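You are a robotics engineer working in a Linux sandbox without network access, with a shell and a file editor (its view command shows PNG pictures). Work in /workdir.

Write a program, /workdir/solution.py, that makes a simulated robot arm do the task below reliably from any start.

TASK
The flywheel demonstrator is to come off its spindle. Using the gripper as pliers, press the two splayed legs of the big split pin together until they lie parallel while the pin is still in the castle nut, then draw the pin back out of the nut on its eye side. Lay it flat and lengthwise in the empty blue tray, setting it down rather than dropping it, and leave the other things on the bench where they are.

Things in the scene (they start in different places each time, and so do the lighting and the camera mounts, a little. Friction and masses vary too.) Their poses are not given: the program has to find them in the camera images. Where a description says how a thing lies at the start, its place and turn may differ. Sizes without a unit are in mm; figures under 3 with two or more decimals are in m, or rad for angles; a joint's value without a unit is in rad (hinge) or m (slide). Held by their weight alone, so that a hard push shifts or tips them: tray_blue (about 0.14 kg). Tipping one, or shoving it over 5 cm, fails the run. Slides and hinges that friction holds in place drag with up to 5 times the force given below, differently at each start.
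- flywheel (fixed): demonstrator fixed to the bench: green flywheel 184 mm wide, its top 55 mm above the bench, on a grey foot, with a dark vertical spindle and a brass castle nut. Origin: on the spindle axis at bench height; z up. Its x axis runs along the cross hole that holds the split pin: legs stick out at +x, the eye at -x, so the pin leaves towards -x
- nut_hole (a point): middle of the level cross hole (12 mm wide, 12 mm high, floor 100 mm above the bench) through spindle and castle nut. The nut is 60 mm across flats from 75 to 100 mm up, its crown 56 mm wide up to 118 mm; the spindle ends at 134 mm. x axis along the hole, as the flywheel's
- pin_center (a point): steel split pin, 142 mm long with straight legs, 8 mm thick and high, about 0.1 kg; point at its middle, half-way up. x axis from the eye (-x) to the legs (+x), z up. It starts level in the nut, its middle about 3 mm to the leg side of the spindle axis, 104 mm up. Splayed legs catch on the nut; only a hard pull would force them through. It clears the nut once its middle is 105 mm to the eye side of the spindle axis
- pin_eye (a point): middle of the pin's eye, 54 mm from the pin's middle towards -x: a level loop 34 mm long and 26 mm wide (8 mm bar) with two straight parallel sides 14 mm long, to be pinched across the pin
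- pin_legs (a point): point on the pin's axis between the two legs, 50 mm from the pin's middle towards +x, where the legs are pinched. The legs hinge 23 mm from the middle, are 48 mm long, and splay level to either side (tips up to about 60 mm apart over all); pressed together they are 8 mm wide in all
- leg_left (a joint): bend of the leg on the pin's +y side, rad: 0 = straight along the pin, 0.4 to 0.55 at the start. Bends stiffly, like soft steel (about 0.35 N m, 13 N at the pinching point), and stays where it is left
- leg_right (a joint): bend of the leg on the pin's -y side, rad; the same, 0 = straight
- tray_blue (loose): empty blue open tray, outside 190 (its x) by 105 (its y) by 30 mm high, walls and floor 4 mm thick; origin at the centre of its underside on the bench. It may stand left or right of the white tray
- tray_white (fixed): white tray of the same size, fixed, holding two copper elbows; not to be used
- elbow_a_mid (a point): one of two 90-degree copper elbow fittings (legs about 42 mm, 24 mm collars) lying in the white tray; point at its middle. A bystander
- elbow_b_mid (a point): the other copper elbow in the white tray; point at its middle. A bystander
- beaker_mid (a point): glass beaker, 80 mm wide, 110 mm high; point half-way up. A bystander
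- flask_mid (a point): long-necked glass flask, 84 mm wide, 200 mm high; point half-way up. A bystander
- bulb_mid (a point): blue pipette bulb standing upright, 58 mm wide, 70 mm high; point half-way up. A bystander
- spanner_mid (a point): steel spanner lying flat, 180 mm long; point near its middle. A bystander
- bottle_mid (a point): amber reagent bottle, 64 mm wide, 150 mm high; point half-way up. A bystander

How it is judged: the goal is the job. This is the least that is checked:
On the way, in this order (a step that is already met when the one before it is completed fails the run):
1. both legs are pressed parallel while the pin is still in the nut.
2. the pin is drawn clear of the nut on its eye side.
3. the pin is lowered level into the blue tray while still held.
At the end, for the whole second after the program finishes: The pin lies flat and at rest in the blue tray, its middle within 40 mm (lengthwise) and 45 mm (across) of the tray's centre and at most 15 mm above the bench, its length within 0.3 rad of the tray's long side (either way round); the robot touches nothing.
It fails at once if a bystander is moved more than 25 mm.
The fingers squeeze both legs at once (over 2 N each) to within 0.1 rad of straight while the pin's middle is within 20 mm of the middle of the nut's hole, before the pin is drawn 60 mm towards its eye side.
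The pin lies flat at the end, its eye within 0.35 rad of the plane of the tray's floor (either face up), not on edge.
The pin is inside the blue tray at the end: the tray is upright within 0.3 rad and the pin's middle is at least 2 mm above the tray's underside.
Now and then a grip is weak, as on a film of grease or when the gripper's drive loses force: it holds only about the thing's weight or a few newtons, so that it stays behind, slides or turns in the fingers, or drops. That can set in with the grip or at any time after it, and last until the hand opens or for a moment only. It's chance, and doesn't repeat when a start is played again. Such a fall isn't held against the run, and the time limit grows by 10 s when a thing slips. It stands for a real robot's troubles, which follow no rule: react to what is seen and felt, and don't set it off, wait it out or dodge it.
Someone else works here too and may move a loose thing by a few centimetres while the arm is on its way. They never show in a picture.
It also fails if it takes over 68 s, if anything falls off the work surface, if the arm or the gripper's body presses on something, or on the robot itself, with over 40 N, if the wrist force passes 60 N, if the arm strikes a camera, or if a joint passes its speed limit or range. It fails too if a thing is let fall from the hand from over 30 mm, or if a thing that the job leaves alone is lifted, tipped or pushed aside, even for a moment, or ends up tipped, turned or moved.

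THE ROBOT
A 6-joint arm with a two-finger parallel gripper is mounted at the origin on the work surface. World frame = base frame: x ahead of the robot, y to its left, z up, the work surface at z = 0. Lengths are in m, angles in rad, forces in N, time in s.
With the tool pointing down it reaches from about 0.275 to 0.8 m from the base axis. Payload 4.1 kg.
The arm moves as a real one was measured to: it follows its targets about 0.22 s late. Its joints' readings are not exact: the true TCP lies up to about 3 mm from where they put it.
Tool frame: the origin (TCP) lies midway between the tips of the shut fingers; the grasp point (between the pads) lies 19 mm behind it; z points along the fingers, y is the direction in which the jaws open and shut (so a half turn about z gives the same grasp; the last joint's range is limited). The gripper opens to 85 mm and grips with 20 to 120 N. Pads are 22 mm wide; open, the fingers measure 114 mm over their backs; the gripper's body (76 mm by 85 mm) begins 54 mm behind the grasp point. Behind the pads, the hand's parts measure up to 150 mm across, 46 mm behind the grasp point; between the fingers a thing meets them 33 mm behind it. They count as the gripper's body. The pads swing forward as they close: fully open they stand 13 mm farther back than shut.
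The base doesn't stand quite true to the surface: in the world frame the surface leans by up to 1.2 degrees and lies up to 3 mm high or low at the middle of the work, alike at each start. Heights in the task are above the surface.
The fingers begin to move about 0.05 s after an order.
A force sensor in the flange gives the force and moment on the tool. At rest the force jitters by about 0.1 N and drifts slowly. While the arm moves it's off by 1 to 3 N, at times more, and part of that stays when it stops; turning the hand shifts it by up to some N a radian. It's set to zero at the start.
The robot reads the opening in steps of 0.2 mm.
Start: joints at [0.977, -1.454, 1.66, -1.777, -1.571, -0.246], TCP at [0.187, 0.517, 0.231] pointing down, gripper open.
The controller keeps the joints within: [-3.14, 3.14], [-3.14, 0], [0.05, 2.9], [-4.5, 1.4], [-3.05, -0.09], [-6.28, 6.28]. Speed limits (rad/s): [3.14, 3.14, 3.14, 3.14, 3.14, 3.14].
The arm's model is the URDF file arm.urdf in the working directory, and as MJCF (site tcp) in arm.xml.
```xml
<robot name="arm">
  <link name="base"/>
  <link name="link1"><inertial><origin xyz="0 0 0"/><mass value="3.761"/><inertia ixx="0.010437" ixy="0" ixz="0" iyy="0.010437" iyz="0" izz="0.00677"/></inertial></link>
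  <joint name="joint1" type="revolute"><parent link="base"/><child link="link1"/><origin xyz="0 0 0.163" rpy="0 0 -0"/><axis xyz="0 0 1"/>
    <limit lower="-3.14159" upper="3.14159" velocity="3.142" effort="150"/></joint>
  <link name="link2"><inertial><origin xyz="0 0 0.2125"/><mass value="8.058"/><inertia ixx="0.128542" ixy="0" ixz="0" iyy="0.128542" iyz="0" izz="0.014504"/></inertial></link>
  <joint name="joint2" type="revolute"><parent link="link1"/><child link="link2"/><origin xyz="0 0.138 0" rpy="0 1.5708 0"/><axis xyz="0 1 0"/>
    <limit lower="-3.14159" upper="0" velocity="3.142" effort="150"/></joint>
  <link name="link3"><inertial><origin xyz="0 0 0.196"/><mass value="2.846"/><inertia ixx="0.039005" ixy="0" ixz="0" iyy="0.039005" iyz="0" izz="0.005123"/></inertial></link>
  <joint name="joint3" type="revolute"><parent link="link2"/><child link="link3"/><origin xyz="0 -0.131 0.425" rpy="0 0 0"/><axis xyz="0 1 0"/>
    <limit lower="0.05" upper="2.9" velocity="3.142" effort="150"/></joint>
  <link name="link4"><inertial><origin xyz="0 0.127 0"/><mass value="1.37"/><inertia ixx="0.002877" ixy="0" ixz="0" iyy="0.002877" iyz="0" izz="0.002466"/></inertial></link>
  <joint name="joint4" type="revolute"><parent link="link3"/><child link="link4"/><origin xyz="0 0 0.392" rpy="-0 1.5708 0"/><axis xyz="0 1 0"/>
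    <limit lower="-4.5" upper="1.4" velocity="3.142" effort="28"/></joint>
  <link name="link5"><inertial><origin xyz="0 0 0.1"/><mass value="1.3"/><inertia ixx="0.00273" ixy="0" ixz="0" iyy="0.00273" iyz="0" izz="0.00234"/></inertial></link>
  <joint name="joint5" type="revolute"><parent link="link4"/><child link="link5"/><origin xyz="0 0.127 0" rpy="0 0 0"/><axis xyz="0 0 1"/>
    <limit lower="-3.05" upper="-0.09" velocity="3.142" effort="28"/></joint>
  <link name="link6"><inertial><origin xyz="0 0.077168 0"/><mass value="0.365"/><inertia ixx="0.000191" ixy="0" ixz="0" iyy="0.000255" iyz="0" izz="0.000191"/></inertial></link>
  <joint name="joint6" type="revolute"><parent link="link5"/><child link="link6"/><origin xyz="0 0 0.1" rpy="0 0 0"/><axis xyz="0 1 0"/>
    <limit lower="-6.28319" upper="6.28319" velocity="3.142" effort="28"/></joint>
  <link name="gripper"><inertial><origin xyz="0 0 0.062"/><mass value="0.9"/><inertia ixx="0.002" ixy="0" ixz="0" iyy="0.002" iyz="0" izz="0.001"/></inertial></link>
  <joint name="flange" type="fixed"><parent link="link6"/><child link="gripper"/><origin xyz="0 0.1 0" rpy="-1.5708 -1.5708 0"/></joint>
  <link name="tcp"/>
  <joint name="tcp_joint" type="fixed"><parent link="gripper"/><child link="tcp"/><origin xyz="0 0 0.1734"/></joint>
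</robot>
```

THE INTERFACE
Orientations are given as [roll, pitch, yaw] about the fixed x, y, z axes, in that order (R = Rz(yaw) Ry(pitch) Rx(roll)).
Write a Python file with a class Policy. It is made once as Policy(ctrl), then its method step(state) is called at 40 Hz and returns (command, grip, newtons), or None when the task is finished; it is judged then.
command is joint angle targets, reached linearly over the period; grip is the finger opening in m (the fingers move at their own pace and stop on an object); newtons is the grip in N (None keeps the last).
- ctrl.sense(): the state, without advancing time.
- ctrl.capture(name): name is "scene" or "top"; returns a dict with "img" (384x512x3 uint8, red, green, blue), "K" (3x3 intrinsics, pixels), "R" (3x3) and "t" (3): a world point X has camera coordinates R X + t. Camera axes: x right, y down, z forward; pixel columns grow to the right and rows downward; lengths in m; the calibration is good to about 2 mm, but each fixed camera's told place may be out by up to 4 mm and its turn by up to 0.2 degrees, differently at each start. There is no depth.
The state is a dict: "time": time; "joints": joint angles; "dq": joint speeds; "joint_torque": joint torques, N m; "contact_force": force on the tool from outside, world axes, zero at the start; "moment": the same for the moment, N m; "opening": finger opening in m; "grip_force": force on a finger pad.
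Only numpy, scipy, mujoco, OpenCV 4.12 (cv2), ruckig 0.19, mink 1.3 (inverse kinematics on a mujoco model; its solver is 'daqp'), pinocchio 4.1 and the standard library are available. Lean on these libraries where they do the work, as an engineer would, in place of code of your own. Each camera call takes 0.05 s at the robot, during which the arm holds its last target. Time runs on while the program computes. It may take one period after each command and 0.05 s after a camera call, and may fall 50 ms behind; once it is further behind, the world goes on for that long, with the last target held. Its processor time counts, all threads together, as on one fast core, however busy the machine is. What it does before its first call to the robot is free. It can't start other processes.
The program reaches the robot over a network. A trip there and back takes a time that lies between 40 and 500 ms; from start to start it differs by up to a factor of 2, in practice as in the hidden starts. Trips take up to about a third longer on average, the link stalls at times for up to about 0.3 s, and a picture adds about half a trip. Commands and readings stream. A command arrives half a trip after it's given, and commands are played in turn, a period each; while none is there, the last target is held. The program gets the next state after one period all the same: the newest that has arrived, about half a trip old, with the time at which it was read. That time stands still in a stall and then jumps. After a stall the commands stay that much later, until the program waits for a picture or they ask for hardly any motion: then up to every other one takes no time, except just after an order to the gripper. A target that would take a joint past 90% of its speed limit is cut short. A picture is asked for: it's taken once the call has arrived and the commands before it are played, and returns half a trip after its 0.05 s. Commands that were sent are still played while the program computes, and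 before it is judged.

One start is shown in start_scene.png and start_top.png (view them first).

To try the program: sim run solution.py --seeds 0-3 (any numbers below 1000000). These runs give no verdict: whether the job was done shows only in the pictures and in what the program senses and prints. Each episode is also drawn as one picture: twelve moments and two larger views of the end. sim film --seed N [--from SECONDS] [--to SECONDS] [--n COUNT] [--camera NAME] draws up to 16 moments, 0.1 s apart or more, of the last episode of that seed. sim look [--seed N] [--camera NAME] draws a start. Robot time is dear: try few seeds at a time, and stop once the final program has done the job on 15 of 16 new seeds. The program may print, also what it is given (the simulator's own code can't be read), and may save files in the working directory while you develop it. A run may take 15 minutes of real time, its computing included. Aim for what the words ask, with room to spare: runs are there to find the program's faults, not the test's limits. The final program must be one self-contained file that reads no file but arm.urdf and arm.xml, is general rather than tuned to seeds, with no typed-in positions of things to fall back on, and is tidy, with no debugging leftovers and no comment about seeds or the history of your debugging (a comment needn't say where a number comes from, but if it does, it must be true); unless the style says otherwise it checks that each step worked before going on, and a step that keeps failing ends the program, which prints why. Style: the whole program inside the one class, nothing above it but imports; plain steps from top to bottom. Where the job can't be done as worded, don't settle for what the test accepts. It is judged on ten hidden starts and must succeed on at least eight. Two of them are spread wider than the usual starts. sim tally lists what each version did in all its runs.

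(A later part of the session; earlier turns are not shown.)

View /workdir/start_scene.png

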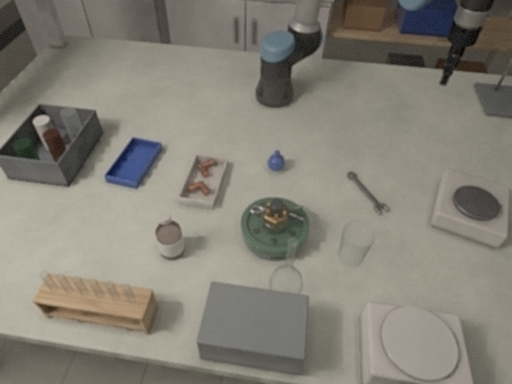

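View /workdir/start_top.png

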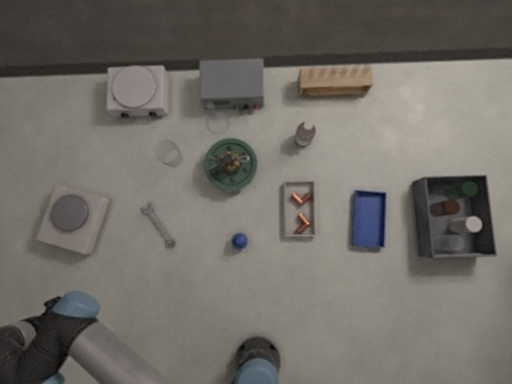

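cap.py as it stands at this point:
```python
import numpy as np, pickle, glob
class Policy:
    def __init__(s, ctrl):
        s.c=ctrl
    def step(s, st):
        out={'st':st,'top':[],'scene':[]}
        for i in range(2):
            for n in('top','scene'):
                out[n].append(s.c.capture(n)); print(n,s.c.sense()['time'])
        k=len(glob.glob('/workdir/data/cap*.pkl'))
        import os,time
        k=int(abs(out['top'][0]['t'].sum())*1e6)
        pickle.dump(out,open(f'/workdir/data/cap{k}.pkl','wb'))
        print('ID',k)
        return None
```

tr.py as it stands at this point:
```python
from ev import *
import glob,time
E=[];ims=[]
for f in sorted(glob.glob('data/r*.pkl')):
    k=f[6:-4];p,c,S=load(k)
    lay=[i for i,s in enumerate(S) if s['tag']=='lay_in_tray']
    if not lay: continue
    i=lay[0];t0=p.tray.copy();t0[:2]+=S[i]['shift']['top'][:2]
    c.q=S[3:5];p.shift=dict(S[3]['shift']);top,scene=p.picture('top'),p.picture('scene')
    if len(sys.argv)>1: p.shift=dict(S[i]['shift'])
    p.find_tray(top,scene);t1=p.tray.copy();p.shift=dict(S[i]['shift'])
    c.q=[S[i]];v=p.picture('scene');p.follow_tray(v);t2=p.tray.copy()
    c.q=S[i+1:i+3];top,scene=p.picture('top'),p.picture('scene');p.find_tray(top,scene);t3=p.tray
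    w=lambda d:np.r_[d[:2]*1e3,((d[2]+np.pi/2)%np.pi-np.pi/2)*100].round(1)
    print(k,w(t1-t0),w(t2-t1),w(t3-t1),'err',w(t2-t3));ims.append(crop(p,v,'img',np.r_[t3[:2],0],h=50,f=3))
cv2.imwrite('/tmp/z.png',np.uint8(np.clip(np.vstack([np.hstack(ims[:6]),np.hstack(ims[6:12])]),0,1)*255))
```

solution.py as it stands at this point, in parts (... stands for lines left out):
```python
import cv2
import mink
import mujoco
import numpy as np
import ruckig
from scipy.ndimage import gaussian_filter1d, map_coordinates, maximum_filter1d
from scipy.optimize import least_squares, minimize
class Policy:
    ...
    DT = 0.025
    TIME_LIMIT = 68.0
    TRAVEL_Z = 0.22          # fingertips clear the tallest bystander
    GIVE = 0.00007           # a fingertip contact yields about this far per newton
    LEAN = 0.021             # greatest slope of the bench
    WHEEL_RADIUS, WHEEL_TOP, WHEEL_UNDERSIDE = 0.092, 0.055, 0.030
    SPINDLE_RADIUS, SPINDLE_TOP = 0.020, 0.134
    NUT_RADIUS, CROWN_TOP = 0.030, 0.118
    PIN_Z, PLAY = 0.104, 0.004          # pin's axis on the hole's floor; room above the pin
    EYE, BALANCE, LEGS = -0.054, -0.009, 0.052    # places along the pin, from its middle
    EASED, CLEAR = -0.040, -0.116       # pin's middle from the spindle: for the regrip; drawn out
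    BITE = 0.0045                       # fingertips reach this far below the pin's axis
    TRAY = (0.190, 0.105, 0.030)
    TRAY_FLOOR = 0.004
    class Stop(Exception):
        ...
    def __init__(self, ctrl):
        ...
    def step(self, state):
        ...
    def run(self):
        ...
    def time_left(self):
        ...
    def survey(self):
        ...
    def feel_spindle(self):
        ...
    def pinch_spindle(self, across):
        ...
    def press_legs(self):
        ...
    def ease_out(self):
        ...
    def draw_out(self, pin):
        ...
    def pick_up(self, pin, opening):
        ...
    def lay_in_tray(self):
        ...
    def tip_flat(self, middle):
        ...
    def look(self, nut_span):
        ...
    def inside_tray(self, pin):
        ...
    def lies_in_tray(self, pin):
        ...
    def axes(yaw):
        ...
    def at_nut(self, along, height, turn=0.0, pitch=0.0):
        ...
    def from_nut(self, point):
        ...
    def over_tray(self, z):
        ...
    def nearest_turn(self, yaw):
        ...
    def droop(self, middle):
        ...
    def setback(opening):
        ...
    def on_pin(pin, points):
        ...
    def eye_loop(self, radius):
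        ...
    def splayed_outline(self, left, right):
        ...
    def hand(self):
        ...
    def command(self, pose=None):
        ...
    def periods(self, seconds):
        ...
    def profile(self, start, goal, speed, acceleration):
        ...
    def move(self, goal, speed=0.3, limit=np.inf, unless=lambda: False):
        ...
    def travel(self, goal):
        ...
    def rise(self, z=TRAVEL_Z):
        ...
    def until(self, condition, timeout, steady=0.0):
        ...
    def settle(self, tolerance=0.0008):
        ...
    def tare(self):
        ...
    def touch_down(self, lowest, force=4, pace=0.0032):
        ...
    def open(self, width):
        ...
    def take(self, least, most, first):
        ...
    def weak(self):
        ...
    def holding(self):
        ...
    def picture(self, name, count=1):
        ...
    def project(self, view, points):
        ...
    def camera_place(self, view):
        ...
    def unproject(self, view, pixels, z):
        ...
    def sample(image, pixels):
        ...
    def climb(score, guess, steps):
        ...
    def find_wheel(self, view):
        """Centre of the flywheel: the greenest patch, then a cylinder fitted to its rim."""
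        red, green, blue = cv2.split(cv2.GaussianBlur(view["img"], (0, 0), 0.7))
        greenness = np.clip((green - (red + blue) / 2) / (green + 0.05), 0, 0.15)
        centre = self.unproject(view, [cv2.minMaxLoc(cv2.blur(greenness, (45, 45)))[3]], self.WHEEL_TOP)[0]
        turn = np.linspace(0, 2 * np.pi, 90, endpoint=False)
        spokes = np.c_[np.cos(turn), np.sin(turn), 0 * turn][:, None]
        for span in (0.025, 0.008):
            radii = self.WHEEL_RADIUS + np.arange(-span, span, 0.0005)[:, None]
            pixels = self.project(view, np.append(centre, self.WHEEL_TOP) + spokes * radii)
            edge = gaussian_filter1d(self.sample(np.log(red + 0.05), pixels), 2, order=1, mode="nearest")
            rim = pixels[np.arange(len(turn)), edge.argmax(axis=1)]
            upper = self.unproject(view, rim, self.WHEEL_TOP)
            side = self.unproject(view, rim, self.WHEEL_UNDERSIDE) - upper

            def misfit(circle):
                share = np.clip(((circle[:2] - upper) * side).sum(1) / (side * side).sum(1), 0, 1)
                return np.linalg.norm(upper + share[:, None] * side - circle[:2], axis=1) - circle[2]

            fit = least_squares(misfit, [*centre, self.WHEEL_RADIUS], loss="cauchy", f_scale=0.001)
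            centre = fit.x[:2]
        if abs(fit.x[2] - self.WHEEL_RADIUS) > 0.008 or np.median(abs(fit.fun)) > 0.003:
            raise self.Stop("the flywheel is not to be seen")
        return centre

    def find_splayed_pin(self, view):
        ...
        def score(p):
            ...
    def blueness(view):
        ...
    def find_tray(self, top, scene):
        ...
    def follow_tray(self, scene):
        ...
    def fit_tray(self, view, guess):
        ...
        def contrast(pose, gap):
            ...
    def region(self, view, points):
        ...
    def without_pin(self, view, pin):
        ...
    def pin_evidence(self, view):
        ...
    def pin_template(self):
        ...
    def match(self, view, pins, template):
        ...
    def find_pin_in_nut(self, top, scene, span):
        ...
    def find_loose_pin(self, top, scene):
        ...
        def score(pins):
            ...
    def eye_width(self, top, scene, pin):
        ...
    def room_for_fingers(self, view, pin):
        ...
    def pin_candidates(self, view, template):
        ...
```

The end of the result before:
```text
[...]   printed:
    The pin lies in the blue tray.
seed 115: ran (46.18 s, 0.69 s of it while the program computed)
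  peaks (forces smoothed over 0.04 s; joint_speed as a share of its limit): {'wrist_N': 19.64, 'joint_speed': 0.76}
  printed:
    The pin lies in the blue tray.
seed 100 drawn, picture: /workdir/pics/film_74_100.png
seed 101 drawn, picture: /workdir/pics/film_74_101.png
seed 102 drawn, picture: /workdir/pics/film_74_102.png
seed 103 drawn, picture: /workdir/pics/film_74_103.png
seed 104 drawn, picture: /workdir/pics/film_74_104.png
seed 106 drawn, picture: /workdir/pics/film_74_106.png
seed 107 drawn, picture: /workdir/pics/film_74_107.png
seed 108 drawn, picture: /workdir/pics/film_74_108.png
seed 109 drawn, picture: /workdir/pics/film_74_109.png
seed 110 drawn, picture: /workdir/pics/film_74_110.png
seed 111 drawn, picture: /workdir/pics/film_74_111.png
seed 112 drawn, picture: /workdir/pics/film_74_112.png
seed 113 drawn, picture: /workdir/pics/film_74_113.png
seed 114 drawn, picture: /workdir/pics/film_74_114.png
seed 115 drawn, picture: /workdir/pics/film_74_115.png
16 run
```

```bash
cd /workdir; sed -i 's/; print(n,s.c.sense().*//; s/for i in range(2):/for i in range(1):/; s/for n in(.top.,.scene.):/for n in("top","top","scene"):/' cap.py; sim run cap.py --seeds 105 | grep ID; sim run cap.py --seeds 200-229 | grep -c ID; python3 - <<'E'
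import cv2,numpy as np,glob,pickle
ims=[cv2.imread(f)[675:,:] for f in sorted(glob.glob('pics/film_74_*.png'))]
out=[]
for im in ims:
    t=im[:,:600];b=t[...,0].astype(int)-t[...,2];m=cv2.blur(np.float32((b>35)&(t[...,1]<t[...,0]-25)),(31,51));m[300:]=0;x,y=cv2.minMaxLoc(m)[3]
    out.append(cv2.resize(cv2.getRectSubPix(t,(90,100),(x,y)),None,fx=4,fy=4,interpolation=cv2.INTER_CUBIC))
cv2.imwrite('/tmp/end.png',np.vstack([np.hstack(out[i:i+5]) for i in(0,5,10)]))
E
cat > sv.py <<'E'
import pickle,numpy as np,glob,cv2,solution
from solution import Policy
np.set_printoptions(precision=4,suppress=True)
class C:
    def capture(s,n): return s.q[n].pop(0)
ls=solution.least_squares;fits=[]
def spy(*a,**k): r=ls(*a,**k);fits.append(r);return r
solution.least_squares=spy
ims=[];bad=[]
for f in sorted(glob.glob('data/cap*.pkl'))+glob.glob('data/s*.pkl'):
    d=pickle.load(open(f,'rb'));c=C();c.q={n:list(d[n]) for n in('top','scene')}
    p=Policy(c);p.state=d['st'];p.home=p.pose=p.hand();vals=[];cl=p.climb
    def climb(*a): r=cl(*a);vals.append(round(r[1],2));return r
    p.climb=climb
    try: p.survey();print(f,p.origin[:2],round(p.yaw,2),round(p.pin_middle*1e3,1),p.tray,p.tray_parallax,vals[::2],end=' ')
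    except Exception as e: print(f,'FAIL',e,end=' ');bad.append(d['top'][0]['img'][...,::-1])
    print(round(fits[-1].x[2]*1e3,1),round(np.median(abs(fits[-1].fun))*1e3,1))
if bad: cv2.imwrite('/tmp/z.png',cv2.resize(np.hstack(bad),None,fx=2,fy=2))
E
python3 sv.py
```

View /tmp/z.png

View /tmp/end.png

```text
    ID 1708560
30
data/cap1664084.pkl [0.676  0.0112] 1.6 3.4 [ 0.6314 -0.1992  3.0769] [0.0024 0.0029 0.0097] [np.float64(0.56), np.float64(0.26), np.float64(0.14)] 89.7 0.4
data/cap1687380.pkl [0.6703 0.0145] 1.67 1.8 [ 0.4401 -0.1595  0.0413] [ 0.002  -0.0007  0.0108] [np.float64(0.6), np.float64(0.25), np.float64(0.13)] 89.4 0.4
data/cap1693174.pkl [0.5142 0.042 ] 1.32 3.3 [ 0.5033 -0.1372  3.1294] [0.0057 0.0064 0.0222] [np.float64(0.66), np.float64(0.25), np.float64(0.21)] 90.8 0.6
data/cap1693476.pkl [0.5    0.0677] 1.33 1.3 [ 0.4547 -0.1351  3.0719] [0.0032 0.004  0.0086] [np.float64(0.75), np.float64(0.26), np.float64(0.23)] 90.6 0.9
data/cap1702190.pkl [0.4709 0.1192] 1.64 2.9 [ 0.5518 -0.1013  0.0061] [0.0032 0.0002 0.0085] [np.float64(0.72), np.float64(0.24), np.float64(0.22)] 90.3 0.5
data/cap1703066.pkl [0.6514 0.1391] 1.49 1.4 [ 0.4861 -0.2835  3.1139] [ 0.0125 -0.0004  0.0095] [np.float64(0.67), np.float64(0.19), np.float64(0.19)] 91.0 0.7
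data/cap1705368.pkl [ 0.6357 -0.0058] 1.7 3.3 [ 0.4072 -0.4196  3.0714] [ 0.0188 -0.0018  0.0085] [np.float64(0.48), np.float64(0.17), np.float64(0.2)] 90.1 0.7
data/cap1708051.pkl [0.5321 0.1293] 1.73 3.6 [ 0.5317 -0.0707 -0.0271] [0.0049 0.0005 0.0119] [np.float64(0.54), np.float64(0.24), np.float64(0.21)] 90.4 0.6
data/cap1708560.pkl FAIL the flywheel is not to be seen 90.4 3.1
data/cap1710107.pkl [0.4725 0.0438] 1.23 4.5 [ 0.6097 -0.1519 -0.0003] [ 0.0025 -0.0028  0.0083] [np.float64(0.59), np.float64(0.19), np.float64(0.23)] 90.7 0.5
data/cap1711004.pkl [0.57   0.1969] 1.45 3.6 [ 0.5647 -0.2226  3.1067] [ 0.0072 -0.0009 -0.0059] [np.float64(0.59), np.float64(0.18), np.float64(0.21)] 90.5 0.5
data/cap1711701.pkl [0.5266 0.1263] 1.36 0.6 [ 0.4831 -0.368   3.022 ] [0.0061 0.0022 0.0118] [np.float64(0.57), np.float64(0.16), np.float64(0.18)] 90.7 0.4
data/cap1711787.pkl [0.5115 0.0556] 1.91 4.5 [ 0.5834 -0.3431  3.0434] [0.0098 0.0043 0.0033] [np.float64(0.6), np.float64(0.17), np.float64(0.2)] 91.1 0.8
data/cap1713098.pkl [0.5608 0.0234] 1.73 -0.4 [ 0.4972 -0.3339  0.0596] [0.0098 0.0016 0.0087] [np.float64(0.55), np.float64(0.13), np.float64(0.2)] 90.1 0.5
data/cap1714784.pkl [0.5362 0.2105] 1.87 1.6 [ 0.4624 -0.2273  0.0539] [0.0048 0.0083 0.0121] [np.float64(0.61), np.float64(0.25), np.float64(0.22)] 90.8 0.6
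data/cap1719880.pkl [ 0.6691 -0.0178] 1.9 3.5 [ 0.4201 -0.0522  3.1755] [-0.001   0.0081  0.0088] [np.float64(0.47), np.float64(0.26), np.float64(0.23)] 90.5 0.8
data/cap1720002.pkl [0.55  0.061] 1.89 5.1 [ 0.5351 -0.3164  0.0315] [0.0106 0.0088 0.0018] [np.float64(0.6), np.float64(0.25), np.float64(0.21)] 91.8 1.0
data/cap1722986.pkl [0.643  0.1657] 1.13 3.5 [ 0.4753 -0.407   3.0963] [0.0045 0.0052 0.0065] [np.float64(0.64), np.float64(0.2), np.float64(0.23)] 91.7 0.9
data/cap1724523.pkl [0.4902 0.2226] 1.65 0.0 [ 0.5241 -0.4155  3.0133] [0.006  0.0009 0.0103] [np.float64(0.49), np.float64(0.24), np.float64(0.2)] 90.5 0.5
data/cap1728009.pkl [ 0.5725 -0.0057] 2.02 1.0 [ 0.524  -0.4033  0.0863] [0.0076 0.002  0.0012] [np.float64(0.55), np.float64(0.19), np.float64(0.2)] 90.5 0.5
data/cap1730588.pkl [0.6268 0.0252] 1.92 0.3 [ 0.4362 -0.2987  0.0404] [0.01   0.0026 0.0121] [np.float64(0.49), np.float64(0.17), np.float64(0.21)] 90.4 0.7
data/cap1731606.pkl [0.6145 0.2339] 1.65 4.7 [ 0.6138 -0.1969  0.0231] [ 0.002  -0.0041  0.005 ] [np.float64(0.7), np.float64(0.24), np.float64(0.2)] 90.8 0.6
data/cap1731765.pkl [0.5253 0.0733] 1.33 -1.1 [ 0.459  -0.3083  0.0819] [ 0.0079 -0.0034 -0.0039] [np.float64(0.63), np.float64(0.25), np.float64(0.18)] 90.5 0.5
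data/cap1732076.pkl [0.5445 0.1048] 1.27 2.7 [ 0.4403 -0.3632  0.0956] [0.0111 0.0057 0.0141] [np.float64(0.54), np.float64(0.23), np.float64(0.19)] 90.4 0.4
data/cap1735371.pkl [0.6194 0.1389] 1.81 4.4 [ 0.4044 -0.2686  0.008 ] [-0.0001  0.0042  0.0062] [np.float64(0.45), np.float64(0.18), np.float64(0.17)] 91.6 0.8
data/cap1740841.pkl [0.6157 0.0367] 1.88 5.9 [ 0.4925 -0.4125  0.1073] [ 0.0076 -0.0006 -0.0027] [np.float64(0.59), np.float64(0.23), np.float64(0.2)] 91.3 0.6
data/cap1745351.pkl [ 0.6898 -0.02  ] 1.17 3.7 [ 0.4614 -0.0889  3.0417] [ 0.001   0.0046 -0.0032] [np.float64(0.52), np.float64(0.19), np.float64(0.23)] 90.0 0.6
data/cap1751390.pkl [0.5962 0.1076] 1.4 2.6 [ 0.4491 -0.075   3.0464] [-0.001   0.0002  0.0056] [np.float64(0.57), np.float64(0.21), np.float64(0.14)] 90.2 0.7
data/cap1753751.pkl [0.5581 0.0344] 1.28 2.8 [ 0.5499 -0.1594  0.0791] [-0.0002 -0.003   0.0165] [np.float64(0.62), np.float64(0.23), np.float64(0.22)] 90.3 0.4
data/cap1754024.pkl [ 0.5659 -0.0113] 1.95 -0.3 [ 0.5894 -0.185   3.0876] [ 0.0021 -0.0016  0.0124] [np.float64(0.61), np.float64(0.17), np.float64(0.25)] 90.5 0.5
data/cap1764328.pkl [0.6149 0.2422] 1.38 3.1 [ 0.5841 -0.1242  0.1016] [ 0.0069 -0.0035  0.0036] [np.float64(0.63), np.float64(0.19), np.float64(0.14)] 90.5 0.7
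data/s5.pkl [0.5975 0.0816] 1.35 3.1 [ 0.4932 -0.2643  0.1075] [ 0.0063 -0.0016  0.0235] [np.float64(0.57), np.float64(0.24), np.float64(0.21)] 90.4 0.5
data/s6.pkl [ 0.6766 -0.001 ] 1.46 5.3 [ 0.5449 -0.3198  0.1134] [0.0112 0.0061 0.0045] [np.float64(0.63), np.float64(0.16), np.float64(0.18)] 90.0 0.6
data/s7.pkl [0.5409 0.1121] 1.34 1.0 [ 0.5869 -0.1907  3.1359] [ 0.0024  0.0051 -0.0008] [np.float64(0.68), np.float64(0.26), np.float64(0.2)] 90.0 0.6
data/s10.pkl [0.6721 0.1474] 1.23 3.0 [ 0.4531 -0.0836  0.0513] [0.0047 0.0042 0.0207] [np.float64(0.51), np.float64(0.2), np.float64(0.14)] 90.3 0.7
data/s9.pkl [0.66   0.1193] 1.81 4.7 [ 0.4437 -0.0669  0.0675] [-0.0027  0.0021  0.0153] [np.float64(0.68), np.float64(0.23), np.float64(0.2)] 90.1 0.7
data/s8.pkl [0.5637 0.2169] 1.81 2.6 [ 0.5547 -0.4073  3.0648] [0.0063 0.0046 0.0098] [np.float64(0.65), np.float64(0.24), np.float64(0.12)] 89.7 0.5
data/s3.pkl [0.4771 0.1569] 1.66 2.4 [ 0.5335 -0.1834  0.0221] [0.006  0.0043 0.0183] [np.float64(0.64), np.float64(0.24), np.float64(0.2)] 90.7 0.8
data/s1.pkl [0.4844 0.2433] 1.98 1.7 [ 0.639  -0.1549  0.0617] [ 0.0062 -0.0038  0.003 ] [np.float64(0.69), np.float64(0.24), np.float64(0.2)] 89.7 0.6
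data/s11.pkl [0.4144 0.1876] 1.15 -0.8 [ 0.4212 -0.4116  3.0902] [0.0078 0.0026 0.0047] [np.float64(0.62), np.float64(0.25), np.float64(0.21)] 90.0 0.5
data/s0.pkl [0.4687 0.036 ] 1.13 4.3 [ 0.5927 -0.382   3.0309] [-0.0064 -0.0001  0.0004] [np.float64(0.66), np.float64(0.23), np.float64(0.18)] 90.6 0.5
data/s4.pkl [0.6033 0.1826] 1.2 -0.0 [ 0.4995 -0.4063  0.0613] [0.0047 0.0008 0.0154] [np.float64(0.45), np.float64(0.22), np.float64(0.13)] 89.4 0.8
data/s2.pkl [0.6272 0.0512] 1.19 3.0 [ 0.5502 -0.24    0.0345] [0.0057 0.0085 0.0258] [np.float64(0.69), np.float64(0.24), np.float64(0.17)] 89.8 0.5
```

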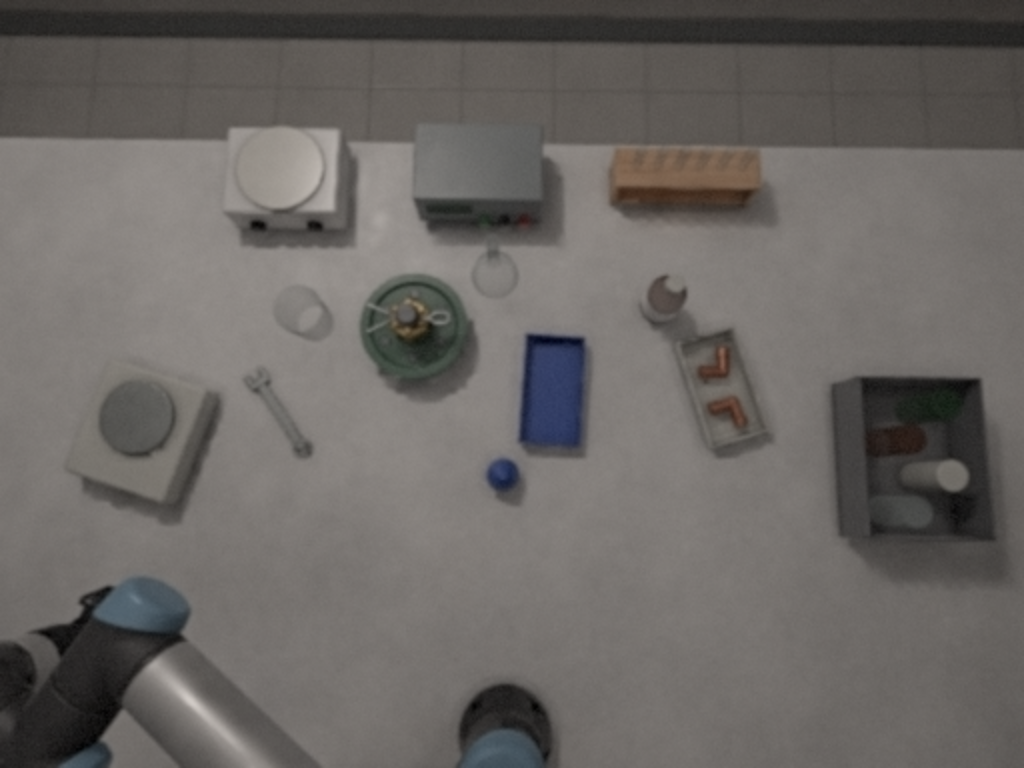

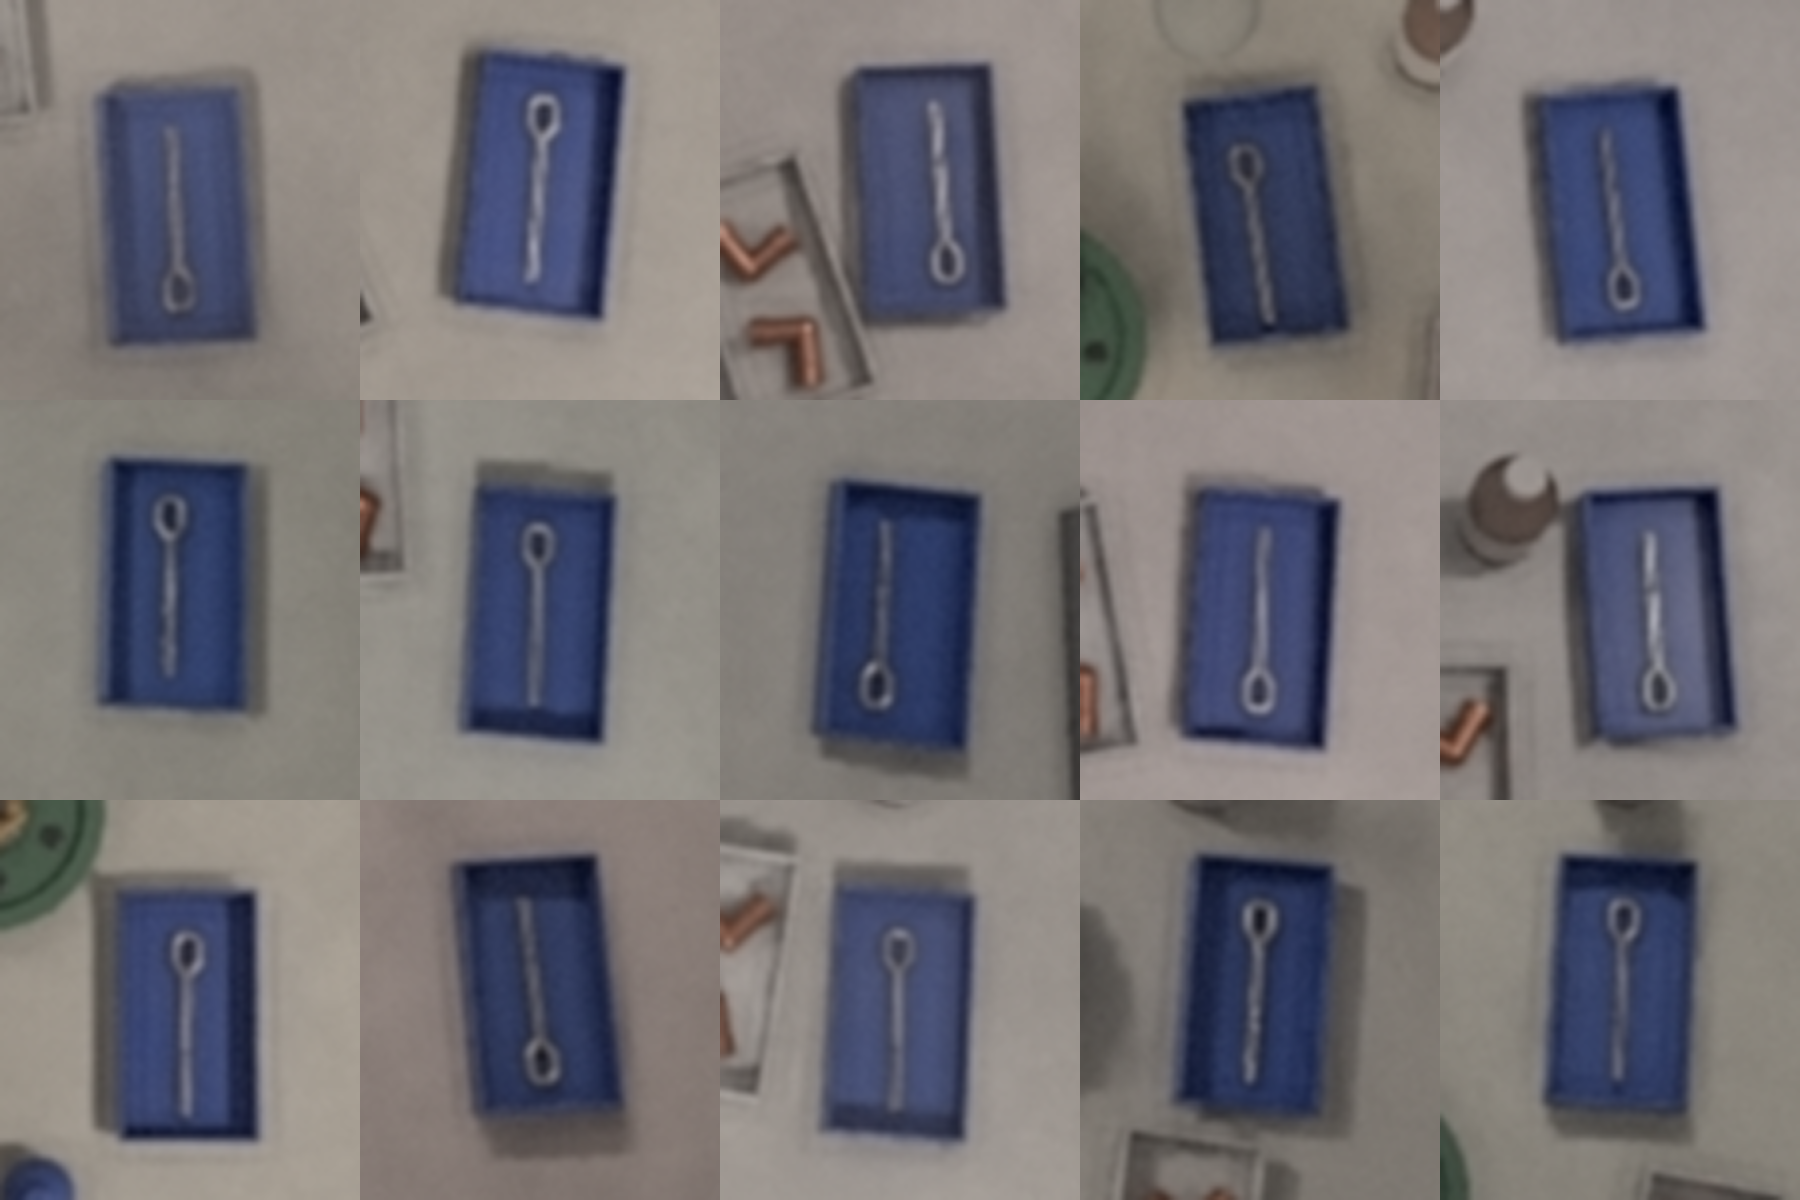

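```bash
cd /workdir; python3 sv.py > /tmp/a.txt; python3 - <<'E'
s=open('solution.py').read()
def rep(a,b):
    global s
    assert s.count(a)==1,(a,s.count(a)); s=s.replace(a,b)
rep("for span in (0.025, 0.008):","for span, blur in ((0.035, 12), (0.014, 4), (0.008, 2)):")
rep("pixels), 2, order=1","pixels), blur, order=1")
open('solution.py','w').write(s)
E
python3 sv.py > /tmp/b.txt; python3 - <<'E'
import re,numpy as np
for a,b in zip(open('/tmp/a.txt'),open('/tmp/b.txt')):
    if 'FAIL' in a+b: print(a,b);continue
    f=lambda s:np.array(re.findall(r'-?\d+\.\d*',s.split('pkl')[1])[:3],float)
    print((f(a)-f(b)).round(4),b.split()[-1],end=' | ')
E
```

```text
[0.0001 0.     0.    ] 0.4 | [0. 0. 0.] 0.4 | [ 0.     -0.0001  0.    ] 0.6 | [-0.0002 -0.0001  0.    ] 0.7 | [0.0001 0.     0.01  ] 0.4 | [-0.0001  0.      0.    ] 0.7 | [0.0001 0.     0.    ] 0.7 | [ 0.     -0.0002  0.    ] 0.6 | data/cap1708560.pkl FAIL the flywheel is not to be seen 90.4 3.1
 data/cap1708560.pkl FAIL the flywheel is not to be seen 90.6 3.6

[-0.0001  0.0001  0.    ] 0.6 | [0.0003 0.0002 0.    ] 0.6 | [0. 0. 0.] 0.6 | [-0.0001  0.      0.    ] 0.7 | [0.     0.0001 0.    ] 0.5 | [0.0001 0.     0.    ] 0.5 | [0.0002 0.0001 0.    ] 0.9 | [-0.0004 -0.0004  0.    ] 0.9 | [ 0.      0.0003 -0.01  ] 0.8 | [0. 0. 0.] 0.5 | [0. 0. 0.] 0.5 | [ 0.     -0.0001  0.    ] 0.7 | [0.     0.0001 0.    ] 0.5 | [ 0.     -0.0001  0.    ] 0.4 | [0. 0. 0.] 0.4 | [-0.0001 -0.0001  0.    ] 0.9 | [0. 0. 0.] 0.6 | [ 0.0001 -0.0001  0.    ] 0.6 | [-0.0001  0.      0.    ] 0.8 | [-0.0001  0.      0.    ] 0.6 | [ 0.     -0.0001  0.    ] 0.5 | [-0.0001  0.      0.    ] 0.6 | [0.0001 0.     0.    ] 0.5 | [0. 0. 0.] 0.6 | [0.0002 0.     0.    ] 0.6 | [0. 0. 0.] 0.7 | [0. 0. 0.] 0.8 | [0. 0. 0.] 0.4 | [-0.0001 -0.0001  0.    ] 0.8 | [0.     0.0001 0.    ] 0.7 | [ 0.     -0.0001  0.    ] 0.6 | [0. 0. 0.] 0.5 | [0.     0.0001 0.    ] 0.9 | [-0.0001  0.      0.    ] 0.6 |
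```

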